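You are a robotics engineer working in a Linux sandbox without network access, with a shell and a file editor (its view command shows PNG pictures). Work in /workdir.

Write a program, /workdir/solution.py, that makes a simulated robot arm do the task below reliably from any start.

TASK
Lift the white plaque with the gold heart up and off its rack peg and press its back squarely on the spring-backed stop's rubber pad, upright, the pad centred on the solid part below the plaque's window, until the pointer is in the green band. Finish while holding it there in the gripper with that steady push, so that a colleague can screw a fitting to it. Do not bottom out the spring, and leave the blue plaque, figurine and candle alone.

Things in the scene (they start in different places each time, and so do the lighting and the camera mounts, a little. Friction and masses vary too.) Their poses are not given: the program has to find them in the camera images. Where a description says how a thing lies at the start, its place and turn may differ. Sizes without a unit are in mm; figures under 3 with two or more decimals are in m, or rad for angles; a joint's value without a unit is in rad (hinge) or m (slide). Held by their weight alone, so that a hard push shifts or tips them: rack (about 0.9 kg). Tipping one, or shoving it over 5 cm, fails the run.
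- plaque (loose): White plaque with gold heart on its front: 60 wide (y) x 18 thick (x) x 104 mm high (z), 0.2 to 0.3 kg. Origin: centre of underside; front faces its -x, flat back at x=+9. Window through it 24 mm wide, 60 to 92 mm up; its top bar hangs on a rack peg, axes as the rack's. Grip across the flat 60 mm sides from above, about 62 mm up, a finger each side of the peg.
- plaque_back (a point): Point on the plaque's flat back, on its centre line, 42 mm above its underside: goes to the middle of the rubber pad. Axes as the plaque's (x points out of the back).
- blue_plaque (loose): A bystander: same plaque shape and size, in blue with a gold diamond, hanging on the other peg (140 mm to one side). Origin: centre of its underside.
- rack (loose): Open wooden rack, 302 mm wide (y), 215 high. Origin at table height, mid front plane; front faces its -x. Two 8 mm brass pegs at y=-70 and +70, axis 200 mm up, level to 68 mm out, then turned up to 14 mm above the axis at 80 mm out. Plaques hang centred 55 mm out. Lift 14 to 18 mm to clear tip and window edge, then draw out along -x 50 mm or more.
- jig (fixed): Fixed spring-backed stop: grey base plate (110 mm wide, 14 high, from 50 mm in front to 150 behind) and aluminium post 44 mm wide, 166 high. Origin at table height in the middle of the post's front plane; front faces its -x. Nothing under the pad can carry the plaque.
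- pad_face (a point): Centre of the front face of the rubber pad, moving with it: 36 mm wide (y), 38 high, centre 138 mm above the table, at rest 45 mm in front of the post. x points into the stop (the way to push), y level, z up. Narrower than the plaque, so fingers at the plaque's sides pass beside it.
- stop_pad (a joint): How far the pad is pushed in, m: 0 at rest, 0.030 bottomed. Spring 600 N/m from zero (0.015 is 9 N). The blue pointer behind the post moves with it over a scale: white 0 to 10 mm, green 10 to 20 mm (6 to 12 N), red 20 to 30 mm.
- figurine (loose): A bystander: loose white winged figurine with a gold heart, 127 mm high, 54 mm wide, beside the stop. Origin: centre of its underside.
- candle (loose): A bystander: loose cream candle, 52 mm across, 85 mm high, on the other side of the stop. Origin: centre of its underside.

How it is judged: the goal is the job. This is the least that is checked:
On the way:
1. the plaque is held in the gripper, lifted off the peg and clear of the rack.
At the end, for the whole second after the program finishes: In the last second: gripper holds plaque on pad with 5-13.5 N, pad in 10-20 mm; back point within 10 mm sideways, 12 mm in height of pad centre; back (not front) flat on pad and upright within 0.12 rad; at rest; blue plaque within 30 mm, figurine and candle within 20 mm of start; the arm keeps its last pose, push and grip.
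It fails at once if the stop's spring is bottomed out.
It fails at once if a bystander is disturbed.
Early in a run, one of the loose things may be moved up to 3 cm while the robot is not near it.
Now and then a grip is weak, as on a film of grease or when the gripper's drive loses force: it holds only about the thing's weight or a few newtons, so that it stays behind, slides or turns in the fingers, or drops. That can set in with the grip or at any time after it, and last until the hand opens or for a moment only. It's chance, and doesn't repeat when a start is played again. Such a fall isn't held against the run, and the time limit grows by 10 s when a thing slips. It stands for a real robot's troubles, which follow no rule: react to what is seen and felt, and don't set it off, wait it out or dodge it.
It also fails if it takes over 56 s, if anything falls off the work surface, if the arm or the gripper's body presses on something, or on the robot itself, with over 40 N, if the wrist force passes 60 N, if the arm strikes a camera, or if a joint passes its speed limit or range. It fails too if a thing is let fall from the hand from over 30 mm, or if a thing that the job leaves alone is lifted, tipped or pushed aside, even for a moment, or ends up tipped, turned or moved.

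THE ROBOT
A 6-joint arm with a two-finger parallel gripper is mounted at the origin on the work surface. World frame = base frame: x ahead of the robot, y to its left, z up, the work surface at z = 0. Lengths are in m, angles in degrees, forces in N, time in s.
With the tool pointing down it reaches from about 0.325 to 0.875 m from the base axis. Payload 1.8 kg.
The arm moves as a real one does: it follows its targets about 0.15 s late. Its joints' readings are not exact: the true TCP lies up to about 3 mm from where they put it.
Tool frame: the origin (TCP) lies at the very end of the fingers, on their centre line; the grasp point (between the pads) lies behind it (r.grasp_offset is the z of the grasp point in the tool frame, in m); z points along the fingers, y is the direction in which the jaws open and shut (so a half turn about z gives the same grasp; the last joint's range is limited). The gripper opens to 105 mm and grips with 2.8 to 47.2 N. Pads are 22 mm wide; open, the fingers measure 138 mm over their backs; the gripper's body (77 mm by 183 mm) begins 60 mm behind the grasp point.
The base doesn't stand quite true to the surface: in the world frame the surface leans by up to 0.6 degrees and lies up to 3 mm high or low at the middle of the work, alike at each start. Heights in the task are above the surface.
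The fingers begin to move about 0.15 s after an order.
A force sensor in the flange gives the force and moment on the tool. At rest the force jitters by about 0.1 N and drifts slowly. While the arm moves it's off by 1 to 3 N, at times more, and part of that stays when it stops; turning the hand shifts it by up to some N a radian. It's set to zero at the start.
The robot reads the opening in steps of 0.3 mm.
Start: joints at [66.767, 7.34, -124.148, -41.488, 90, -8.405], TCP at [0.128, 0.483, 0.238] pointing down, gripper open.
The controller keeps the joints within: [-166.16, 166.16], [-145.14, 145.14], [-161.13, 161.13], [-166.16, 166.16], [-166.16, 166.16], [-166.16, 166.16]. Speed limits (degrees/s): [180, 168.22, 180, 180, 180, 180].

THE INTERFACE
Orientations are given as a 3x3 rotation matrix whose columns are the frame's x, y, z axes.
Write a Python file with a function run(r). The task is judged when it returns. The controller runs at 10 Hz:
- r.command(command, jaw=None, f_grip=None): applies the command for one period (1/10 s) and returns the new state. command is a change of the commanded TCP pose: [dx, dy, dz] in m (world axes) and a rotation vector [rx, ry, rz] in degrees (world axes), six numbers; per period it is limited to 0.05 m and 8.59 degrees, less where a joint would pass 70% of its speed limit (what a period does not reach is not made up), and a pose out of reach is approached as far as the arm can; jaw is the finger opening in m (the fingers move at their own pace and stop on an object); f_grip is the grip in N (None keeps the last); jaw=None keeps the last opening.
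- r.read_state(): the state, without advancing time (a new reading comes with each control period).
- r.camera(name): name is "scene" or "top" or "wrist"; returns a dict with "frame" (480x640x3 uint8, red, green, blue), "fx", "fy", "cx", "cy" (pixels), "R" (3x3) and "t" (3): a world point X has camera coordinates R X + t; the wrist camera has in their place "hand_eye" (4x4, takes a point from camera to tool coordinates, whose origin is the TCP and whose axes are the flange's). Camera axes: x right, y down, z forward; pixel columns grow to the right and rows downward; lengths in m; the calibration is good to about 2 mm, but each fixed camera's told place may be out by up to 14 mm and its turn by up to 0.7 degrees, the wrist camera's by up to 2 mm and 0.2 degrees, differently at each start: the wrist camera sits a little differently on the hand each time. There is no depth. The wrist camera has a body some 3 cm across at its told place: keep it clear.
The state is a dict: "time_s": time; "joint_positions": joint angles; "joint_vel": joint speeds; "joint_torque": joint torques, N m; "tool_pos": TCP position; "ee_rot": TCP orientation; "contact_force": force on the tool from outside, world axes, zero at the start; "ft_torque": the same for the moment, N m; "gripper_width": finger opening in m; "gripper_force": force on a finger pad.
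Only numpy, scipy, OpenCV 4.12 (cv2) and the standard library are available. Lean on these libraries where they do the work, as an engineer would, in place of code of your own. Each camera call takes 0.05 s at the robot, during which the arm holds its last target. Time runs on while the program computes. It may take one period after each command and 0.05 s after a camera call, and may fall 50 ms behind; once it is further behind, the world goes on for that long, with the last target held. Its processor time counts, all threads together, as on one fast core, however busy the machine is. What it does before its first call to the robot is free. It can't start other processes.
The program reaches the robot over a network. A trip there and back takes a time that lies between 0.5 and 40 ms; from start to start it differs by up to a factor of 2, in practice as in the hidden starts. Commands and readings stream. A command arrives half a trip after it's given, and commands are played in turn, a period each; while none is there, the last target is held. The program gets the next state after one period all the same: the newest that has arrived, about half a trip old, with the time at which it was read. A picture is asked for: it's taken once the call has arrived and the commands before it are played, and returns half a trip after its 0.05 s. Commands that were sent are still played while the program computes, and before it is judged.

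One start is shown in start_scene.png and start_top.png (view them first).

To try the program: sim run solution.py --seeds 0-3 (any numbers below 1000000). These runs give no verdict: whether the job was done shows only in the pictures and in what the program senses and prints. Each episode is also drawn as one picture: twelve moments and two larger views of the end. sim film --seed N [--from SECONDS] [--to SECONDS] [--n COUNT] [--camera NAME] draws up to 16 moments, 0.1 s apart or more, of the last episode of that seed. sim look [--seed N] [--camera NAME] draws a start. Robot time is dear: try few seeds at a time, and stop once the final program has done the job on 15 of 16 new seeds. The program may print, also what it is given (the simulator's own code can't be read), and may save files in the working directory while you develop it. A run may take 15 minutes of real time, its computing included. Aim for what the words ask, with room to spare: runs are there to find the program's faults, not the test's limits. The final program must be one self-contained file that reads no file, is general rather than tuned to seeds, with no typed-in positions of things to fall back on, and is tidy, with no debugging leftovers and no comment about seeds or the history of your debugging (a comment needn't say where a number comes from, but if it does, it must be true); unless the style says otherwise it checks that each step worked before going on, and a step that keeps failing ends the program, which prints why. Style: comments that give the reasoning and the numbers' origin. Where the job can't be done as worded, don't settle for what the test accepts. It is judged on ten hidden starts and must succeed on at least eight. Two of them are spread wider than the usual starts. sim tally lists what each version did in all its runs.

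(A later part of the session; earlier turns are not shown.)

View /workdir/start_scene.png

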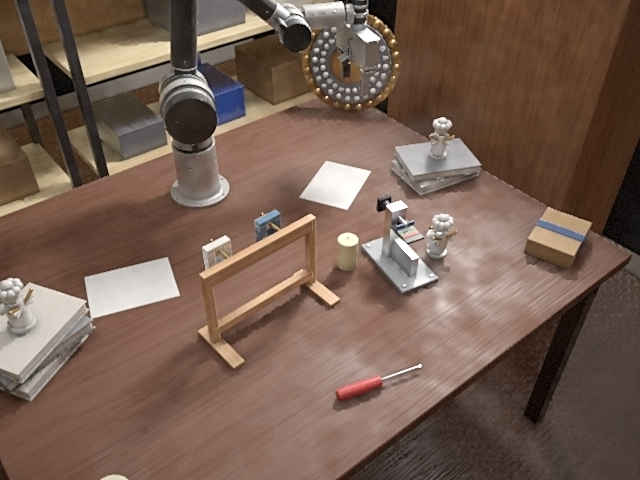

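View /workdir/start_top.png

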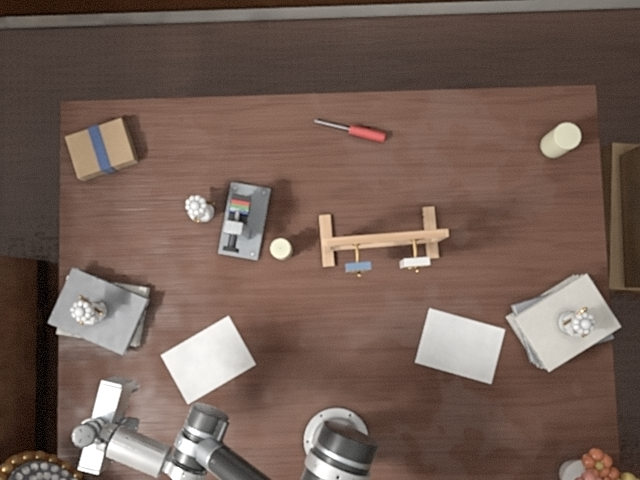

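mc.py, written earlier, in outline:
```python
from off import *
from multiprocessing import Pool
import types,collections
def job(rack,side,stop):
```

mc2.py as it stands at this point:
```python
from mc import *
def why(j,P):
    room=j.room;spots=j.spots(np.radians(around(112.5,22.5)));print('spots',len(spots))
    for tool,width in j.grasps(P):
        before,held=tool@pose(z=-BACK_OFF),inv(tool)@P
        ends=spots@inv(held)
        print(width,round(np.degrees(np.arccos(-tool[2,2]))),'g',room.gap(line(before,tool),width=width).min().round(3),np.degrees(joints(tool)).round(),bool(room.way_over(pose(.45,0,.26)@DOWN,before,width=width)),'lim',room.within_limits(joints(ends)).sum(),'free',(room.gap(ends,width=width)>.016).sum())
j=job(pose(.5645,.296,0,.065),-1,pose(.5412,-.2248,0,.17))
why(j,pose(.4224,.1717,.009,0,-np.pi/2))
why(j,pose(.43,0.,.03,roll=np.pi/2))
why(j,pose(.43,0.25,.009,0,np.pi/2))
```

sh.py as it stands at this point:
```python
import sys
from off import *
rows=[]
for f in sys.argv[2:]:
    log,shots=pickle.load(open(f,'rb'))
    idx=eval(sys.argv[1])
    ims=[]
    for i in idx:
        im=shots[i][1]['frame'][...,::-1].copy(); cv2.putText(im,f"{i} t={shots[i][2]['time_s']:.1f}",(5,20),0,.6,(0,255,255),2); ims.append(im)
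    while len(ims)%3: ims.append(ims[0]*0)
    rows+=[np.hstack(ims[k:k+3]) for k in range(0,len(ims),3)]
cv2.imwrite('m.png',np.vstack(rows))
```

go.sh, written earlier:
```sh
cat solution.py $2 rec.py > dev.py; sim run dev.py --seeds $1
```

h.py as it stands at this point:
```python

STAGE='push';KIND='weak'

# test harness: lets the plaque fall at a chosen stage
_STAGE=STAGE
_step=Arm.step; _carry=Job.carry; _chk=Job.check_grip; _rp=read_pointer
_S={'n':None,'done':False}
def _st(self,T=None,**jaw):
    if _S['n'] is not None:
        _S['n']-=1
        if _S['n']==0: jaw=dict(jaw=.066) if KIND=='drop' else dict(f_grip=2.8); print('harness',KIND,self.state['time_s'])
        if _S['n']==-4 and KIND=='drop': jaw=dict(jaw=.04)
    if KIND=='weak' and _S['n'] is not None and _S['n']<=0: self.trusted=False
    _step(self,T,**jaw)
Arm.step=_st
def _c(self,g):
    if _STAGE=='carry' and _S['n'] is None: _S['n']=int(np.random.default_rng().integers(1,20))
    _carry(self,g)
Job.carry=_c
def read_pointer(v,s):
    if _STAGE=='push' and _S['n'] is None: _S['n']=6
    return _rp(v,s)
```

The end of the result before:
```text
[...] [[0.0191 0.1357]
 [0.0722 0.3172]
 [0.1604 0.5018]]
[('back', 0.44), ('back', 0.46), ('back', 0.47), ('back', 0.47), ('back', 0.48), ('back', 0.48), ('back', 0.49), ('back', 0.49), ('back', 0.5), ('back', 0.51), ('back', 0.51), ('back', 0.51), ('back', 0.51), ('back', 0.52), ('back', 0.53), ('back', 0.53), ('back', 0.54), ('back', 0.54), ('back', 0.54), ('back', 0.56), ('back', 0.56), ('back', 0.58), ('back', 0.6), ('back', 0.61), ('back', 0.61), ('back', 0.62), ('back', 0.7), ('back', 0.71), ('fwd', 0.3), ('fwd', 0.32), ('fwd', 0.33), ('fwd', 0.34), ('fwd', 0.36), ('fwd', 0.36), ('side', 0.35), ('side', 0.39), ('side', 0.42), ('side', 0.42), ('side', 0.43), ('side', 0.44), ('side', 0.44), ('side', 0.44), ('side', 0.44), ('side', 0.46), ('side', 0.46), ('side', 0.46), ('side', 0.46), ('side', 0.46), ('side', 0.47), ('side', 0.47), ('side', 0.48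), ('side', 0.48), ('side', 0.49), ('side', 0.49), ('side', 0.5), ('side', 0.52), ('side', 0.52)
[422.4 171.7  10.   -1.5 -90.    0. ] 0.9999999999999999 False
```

```bash
cd /workdir; cat > mc2.py <<'E'
import mc
from mc import *
orig=Job.plan_clearing
def pc(j,start,P):
    p=orig(j,start,P)
    if p is None:
        print('  centre rack',apply(inv(j.rack)@P,[0,0,.052]).round(2),'stop',apply(inv(j.stop)@P,[0,0,.052]).round(2),
        [(round(np.degrees(np.arccos(-t[2,2]))),round(j.room.gap(line(t@pose(z=-BACK_OFF),t),width=w).min()*1e3),int(bool(j.room.way_over(start,t@pose(z=-BACK_OFF),width=w)))) for t,w in j.grasps(P) if j.room.gap(t[None],width=w)[0]>-.9])
    return p
Job.plan_clearing=pc
for k in range(60):
    if k%4 in(1,3): print(one(k)[:2])
E
python3 mc2.py | cut -c1-260
```

```text
  centre rack [-0.12 -0.01  0.03] stop [-0.15 -0.44  0.03] [(45, 0, 0), (45, 0, 0), (30, 0, 0), (30, 0, 0), (20, -2, 0), (20, -2, 0), (10, 0, 0), (10, 0, 0), (0, 0, 0), (0, 0, 0), (15, 0, 0), (15, 0, 0), (30, -4, 0), (30, -4, 0)]
('side', False)
  centre rack [-0.06 -0.07  0.01] stop [-0.04  0.42  0.01] [(45, -11, 0), (30, -11, 0), (20, -43, 0), (10, -45, 0), (0, -44, 0), (15, -25, 0)]
('back', False)
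  centre rack [-0.13  0.15  0.03] stop [0.01 0.59 0.03] [(45, -172, 0), (45, -172, 0), (30, -135, 0), (30, -117, 0), (20, -108, 0), (20, -74, 0), (10, -77, 0), (10, -29, 0), (0, -42, 0), (0, 7, 1), (15, -3, 0), (15, 0, 0), (30, -5, 0), (30, -5, 0)]
('side', False)
  centre rack [-0.06  0.08  0.01] stop [-0.13  0.65  0.01] [(45, -1000, 0), (30, -11, 0), (30, -25, 0), (20, -44, 0), (20, -44, 0), (10, -45, 0), (10, -45, 0), (0, -44, 0), (0, -44, 0), (15, -23, 0), (15, -23, 0), (30, -25, 0), (30, 12, 0)]
('back', False)
('side', True)
('invalid',)
  centre rack [-0.13  0.15  0.03] stop [0.1  0.77 0.03] [(45, -175, 0), (45, -175, 0), (30, -137, 0), (30, -119, 0), (20, -110, 0), (20, -77, 0), (10, -79, 0), (10, -32, 0), (0, -45, 0), (0, 7, 1), (15, -5, 0), (15, 0, 0), (30, -6, 0), (30, -6, 0)]
('side', False)
/workdir/mc2.py:8: RuntimeWarning: invalid value encountered in arccos
  [(round(np.degrees(np.arccos(-t[2,2]))),round(j.room.gap(line(t@pose(z=-BACK_OFF),t),width=w).min()*1e3),int(bool(j.room.way_over(start,t@pose(z=-BACK_OFF),width=w)))) for t,w in j.grasps(P) if j.room.gap(t[None],width=w)[0]>-.9])
Traceback (most recent call last):
  File "/workdir/mc2.py", line 12, in <module>
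    if k%4 in(1,3): print(one(k)[:2])
                          ~~~^^^
  File "/workdir/mc.py", line 27, in one
    p=j.plan_clearing(at_height(T,.26),P)
  File "/workdir/mc2.py", line 8, in pc
    [(round(np.degrees(np.arccos(-t[2,2]))),round(j.room.gap(line(t@pose(z=-BACK_OFF),t),width=w).min()*1e3),int(bool(j.room.way_over(start,t@pose(z=-BACK_OFF),width=w)))) for t,w in j.grasps(P) if j.room.gap(t[None],width=w)[0]>-.9])
      ~~~~~^^^^^^^^^^^^^^^^^^^^^^^^^^^^^^^^
ValueError: cannot convert float NaN to integer
```

```bash
cd /workdir; . mk.sh; mk carry drop; sed -i 's/integers(1,20)/integers(5,22)/' h.py; bash go.sh 0,2,10,12 h.py 2>&1| grep -v "DBG held False\|DBG stop\|DBG rack\|DBG post"
```

```text
seed 0: ran (33.5 s, 2.26 s of it while the program computed)
  peaks (forces smoothed over 0.04 s; joint_speed as a share of its limit): {'wrist_N': 8.35, 'joint_speed': 0.31}
  printed:
     8.4 s: DBG upright 0.9365215298592354 [ 1.9  0.2  1.2 -0.1 -0.4 -0. ]
    harness drop 16.1167
    16.3 s: the gripper has lost its force
    16.6 s: DBG held True 0.23 [ 2.3  0.   1.6 -1.3] [ 6.6 -7.3 -0.2] 0
    17.0 s: the plaque is not between the fingers
    19.9 s: DBG fallen 1.0 [492.   37.4   6.3   2.4  -0.   -0. ]
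    DBG orient [164.0934 -41.1206] 0.028020483 0.029221058
    21.4 s: DBG upright 0.9702313857726242 [-0.4 -0.8 -0.8 -0.1 -0.4 -0.2]
    29.8 s: DBG push [-2.   0.1 -0.2] 0.0029999999999999957 [4.  0.5 0.6]
    30.6 s: DBG push [-5.3  0.4  2. ] 0.009750000000000002 [10.2  0.4  1. ]
    31.4 s: DBG push [-8.   0.6  2.5] 0.014250000000000006 [14.9  0.4  1. ]
    32.1 s: DBG push [-8.1  0.6  2.5] 0.014500000000000006 [14.9  0.4  1. ]
    32.1 s: holding with 8.1 N, pad in 14.5 mm by the pointer; back point +0.4 mm sideways, +1.0 mm up
    log d/r23412_22.pkl
seed 2: ran (21.87 s, 2.09 s of it while the program computed)
  peaks (forces smoothed over 0.04 s; joint_speed as a share of its limit): {'wrist_N': 7.54, 'joint_speed': 0.33}
  printed:
     8.5 s: DBG upright 0.9098467758527261 [ 1.1 -1.2  0.5  0.4 -0.4 -0.8]
    harness drop 16.4917
    16.7 s: the gripper has lost its force
    17.0 s: DBG held True 0.23 [5.5 0.6 7.5 2.1] [-2.4 -0.8 -0.1] 0
    17.4 s: the plaque is not between the fingers
    20.3 s: DBG fallen 1.0 [ 393.9 -368.1   13.7 -158.8   90.   124.9]
    DBG orient [-55.7472 135.4316] 0.11456148 0.010162154
    20.3 s: gave up: the plaque has fallen where the hand cannot grip it and stand it up
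    log d/r23401_85.pkl
seed 10: ran (39.33 s, 2.31 s of it while the program computed)
  peaks (forces smoothed over 0.04 s; joint_speed as a share of its limit): {'wrist_N': 14.31, 'joint_speed': 0.46}
  printed:
     7.9 s: DBG upright 0.9379805532824576 [ 1.  -0.9  0.4  0.2 -0.3 -0.4]
    harness drop 15.4667
    15.7 s: the gripper has lost its force
    15.9 s: DBG held True 0.58 [ 18.1   1.  -31.7  21.6] [ 1.9  1.5 -0. ] 0
    16.4 s: the plaque is not between the fingers
    19.1 s: DBG fallen 1.0 [ 426.3 -108.7    2.1    8.5   -0.    -0. ]
    DBG orient [ 51.1464 -23.2076] 0.018152691 0.018355336
    19.1 s: DBG plan 0.06 [  0.    0.   50.5  -0.    0.  180. ] [377.2  46.3   0.    0.    0.    0. ]
    25.3 s: DBG stand 15.335576665158245 [378.7  46.6   5.6  -0.   -0.4  -0.1]
    27.2 s: DBG upright 0.9800324517766773 [ 2.2  2.   0.8 -0.1 -0.3 -0.3]
    35.5 s: DBG push [-2.1  0.6  0.6] 0.0024999999999999953 [4.  0.5 0.7]
    36.4 s: DBG push [-5.5 -0.3  2.2] 0.009250000000000001 [10.1  0.3  1. ]
    37.2 s: DBG push [-8.6 -0.3  2.8] 0.014500000000000006 [15.3  0.4  1. ]
    37.9 s: DBG push [-8.6 -0.1  2.7] 0.014500000000000006 [15.3  0.4  1. ]
    37.9 s: holding with 8.6 N, pad in 14.5 mm by the pointer; back point +0.4 mm sideways, +1.0 mm up
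    log d/r23417_82.pkl
seed 12: ran (55.08 s, 2.65 s of it while the program computed)
  peaks (forces smoothed over 0.04 s; joint_speed as a share of its limit): {'wrist_N': 13.18, 'joint_speed': 0.43}
  printed:
     7.3 s: DBG upright 0.9685153199838022 [ 0.8 -2.9  5.3  0.1 -0.2 -0.4]
    harness drop 14.8333
    15.0 s: the gripper has lost its force
    15.3 s: DBG held True 0.34 [-2.4 -0.9 -4.2  2.4] [ 0.4  1.8 -0.2] 0
    15.8 s: the plaque is not between the fingers
    18.8 s: DBG fallen 1.0 [472.  200.4  32.7 -10.9  -0.   90. ]
    DBG orient [-40.5442  34.5823] 0.0081103 0.007805309
    18.8 s: DBG plan 0.018 [-48.   -0.    3.5  90.   -0.   90. ] [387.5 160.2  30.  -10.9  -0.  -90. ]
    26.6 s: DBG stand 13.557181721343298 [387.9 160.9  33.2 -10.9  -0.2 -89.8]
    27.8 s: DBG plan 0.018 [-23.3   0.   33.   90.   -0.  135. ] [436.6 108.9   0.    0.    0.    0. ]
    37.9 s: DBG stand 15.68374343618645 [437.2 110.    1.8  -0.1  -0.2   0.3]
    43.2 s: DBG upright 0.9817105289907628 [ 2.3  3.9  3.2 -0.4 -0.2 -0.2]
    51.3 s: DBG push [-1.7 -0.5  0.1] 0.001999999999999995 [3.9 0.5 0.6]
    52.1 s: DBG push [-5.1  0.   2.9] 0.0085 [10.   0.8  1.1]
    53.0 s: DBG push [-8.3  0.1  3.4] 0.014250000000000006 [15.3  0.8  1.2]
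    53.7 s: DBG push [-8.5  0.1  3.3] 0.014250000000000006 [15.3  0.8  1.2]
    53.7 s: holding with 8.5 N, pad in 14.3 mm by the pointer; back point +0.8 mm sideways, +1.2 mm up
    log d/r23424_33.pkl
seed 0 drawn, picture: /workdir/pics/film_30_0.png
seed 2 drawn, picture: /workdir/pics/film_30_2.png
seed 10 drawn, picture: /workdir/pics/film_30_10.png
seed 12 drawn, picture: /workdir/pics/film_30_12.png
4 run
```

View /workdir/pics/film_30_12.png

```bash
cd /workdir; python3 sh.py "[-3,-2,-1]" d/r23401_85.pkl
```

View /workdir/m.png

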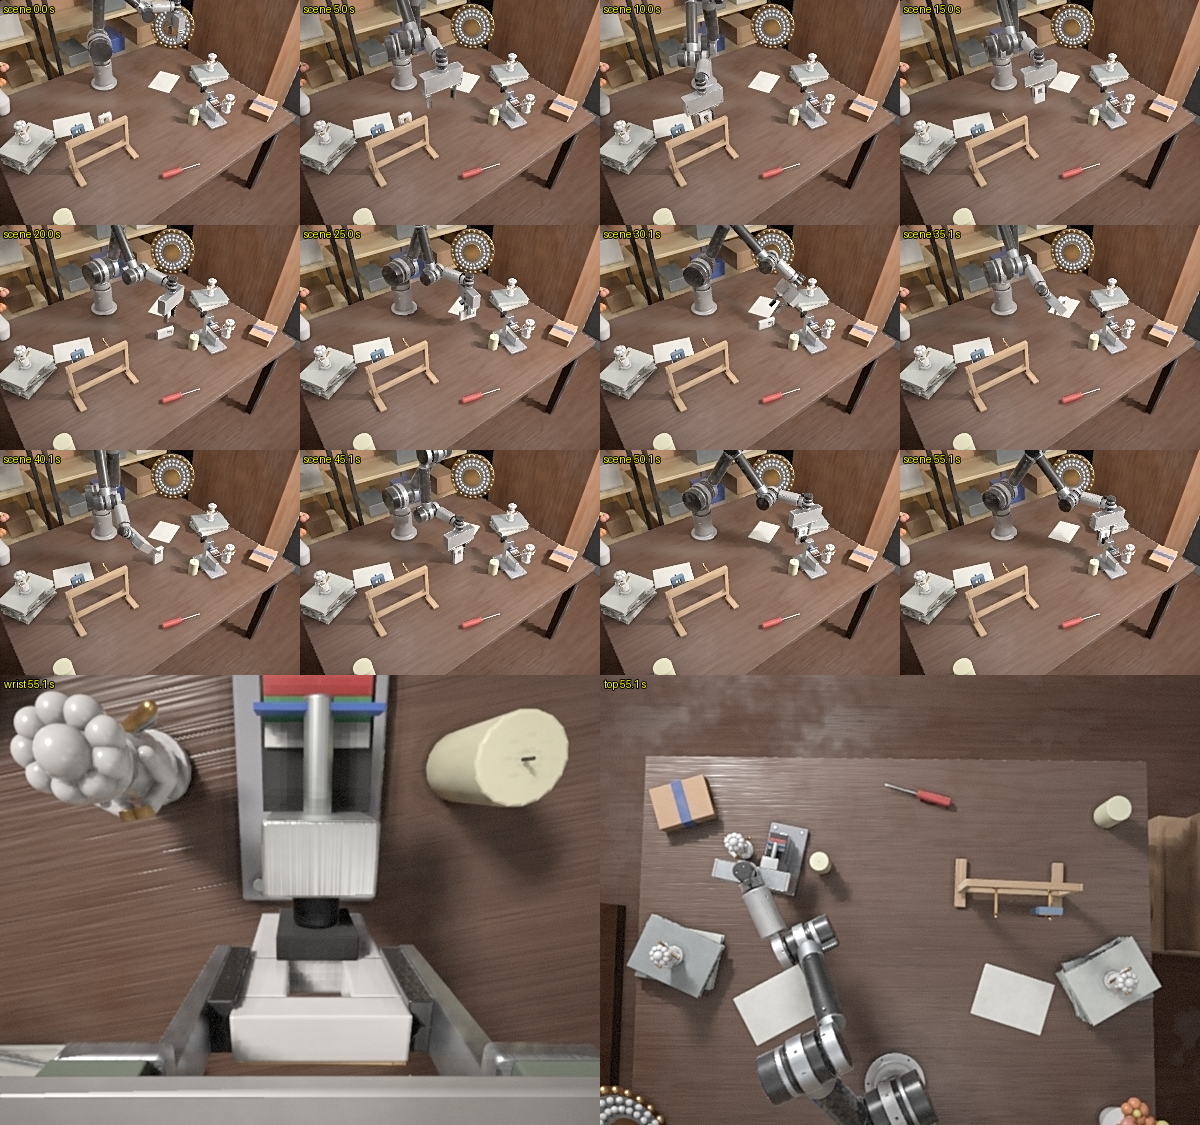

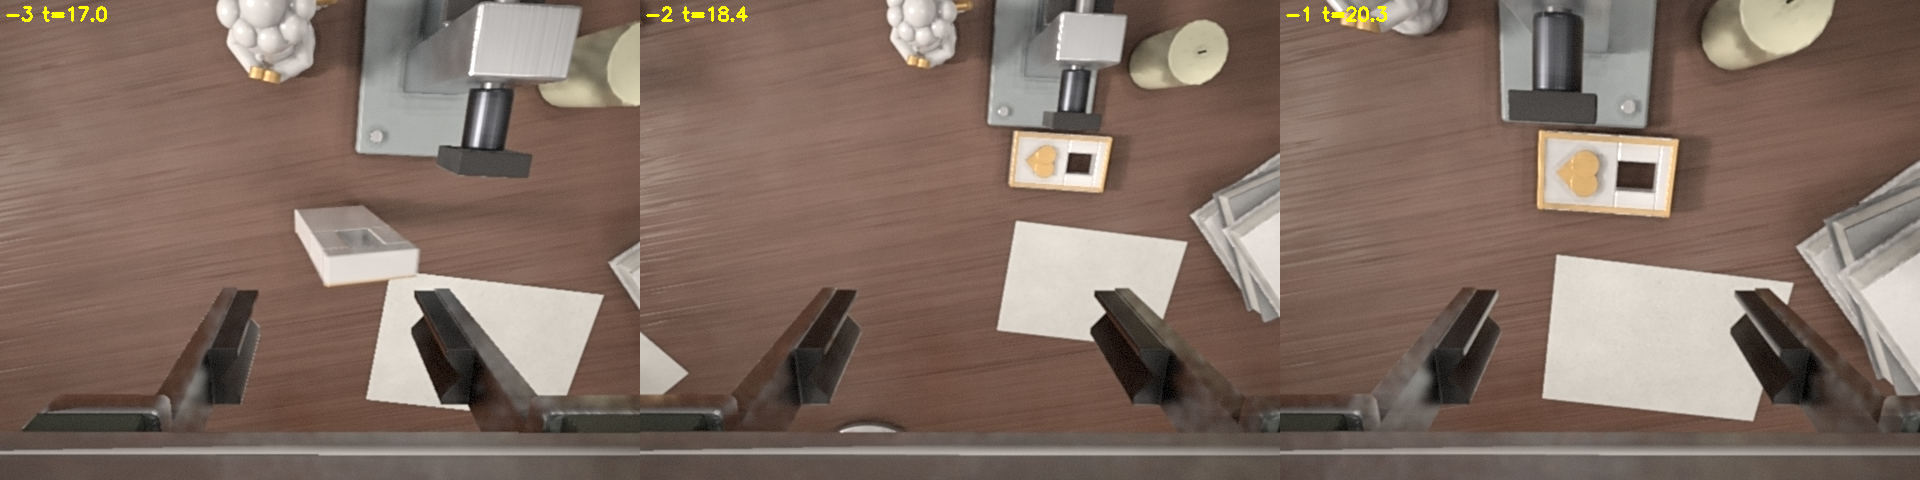

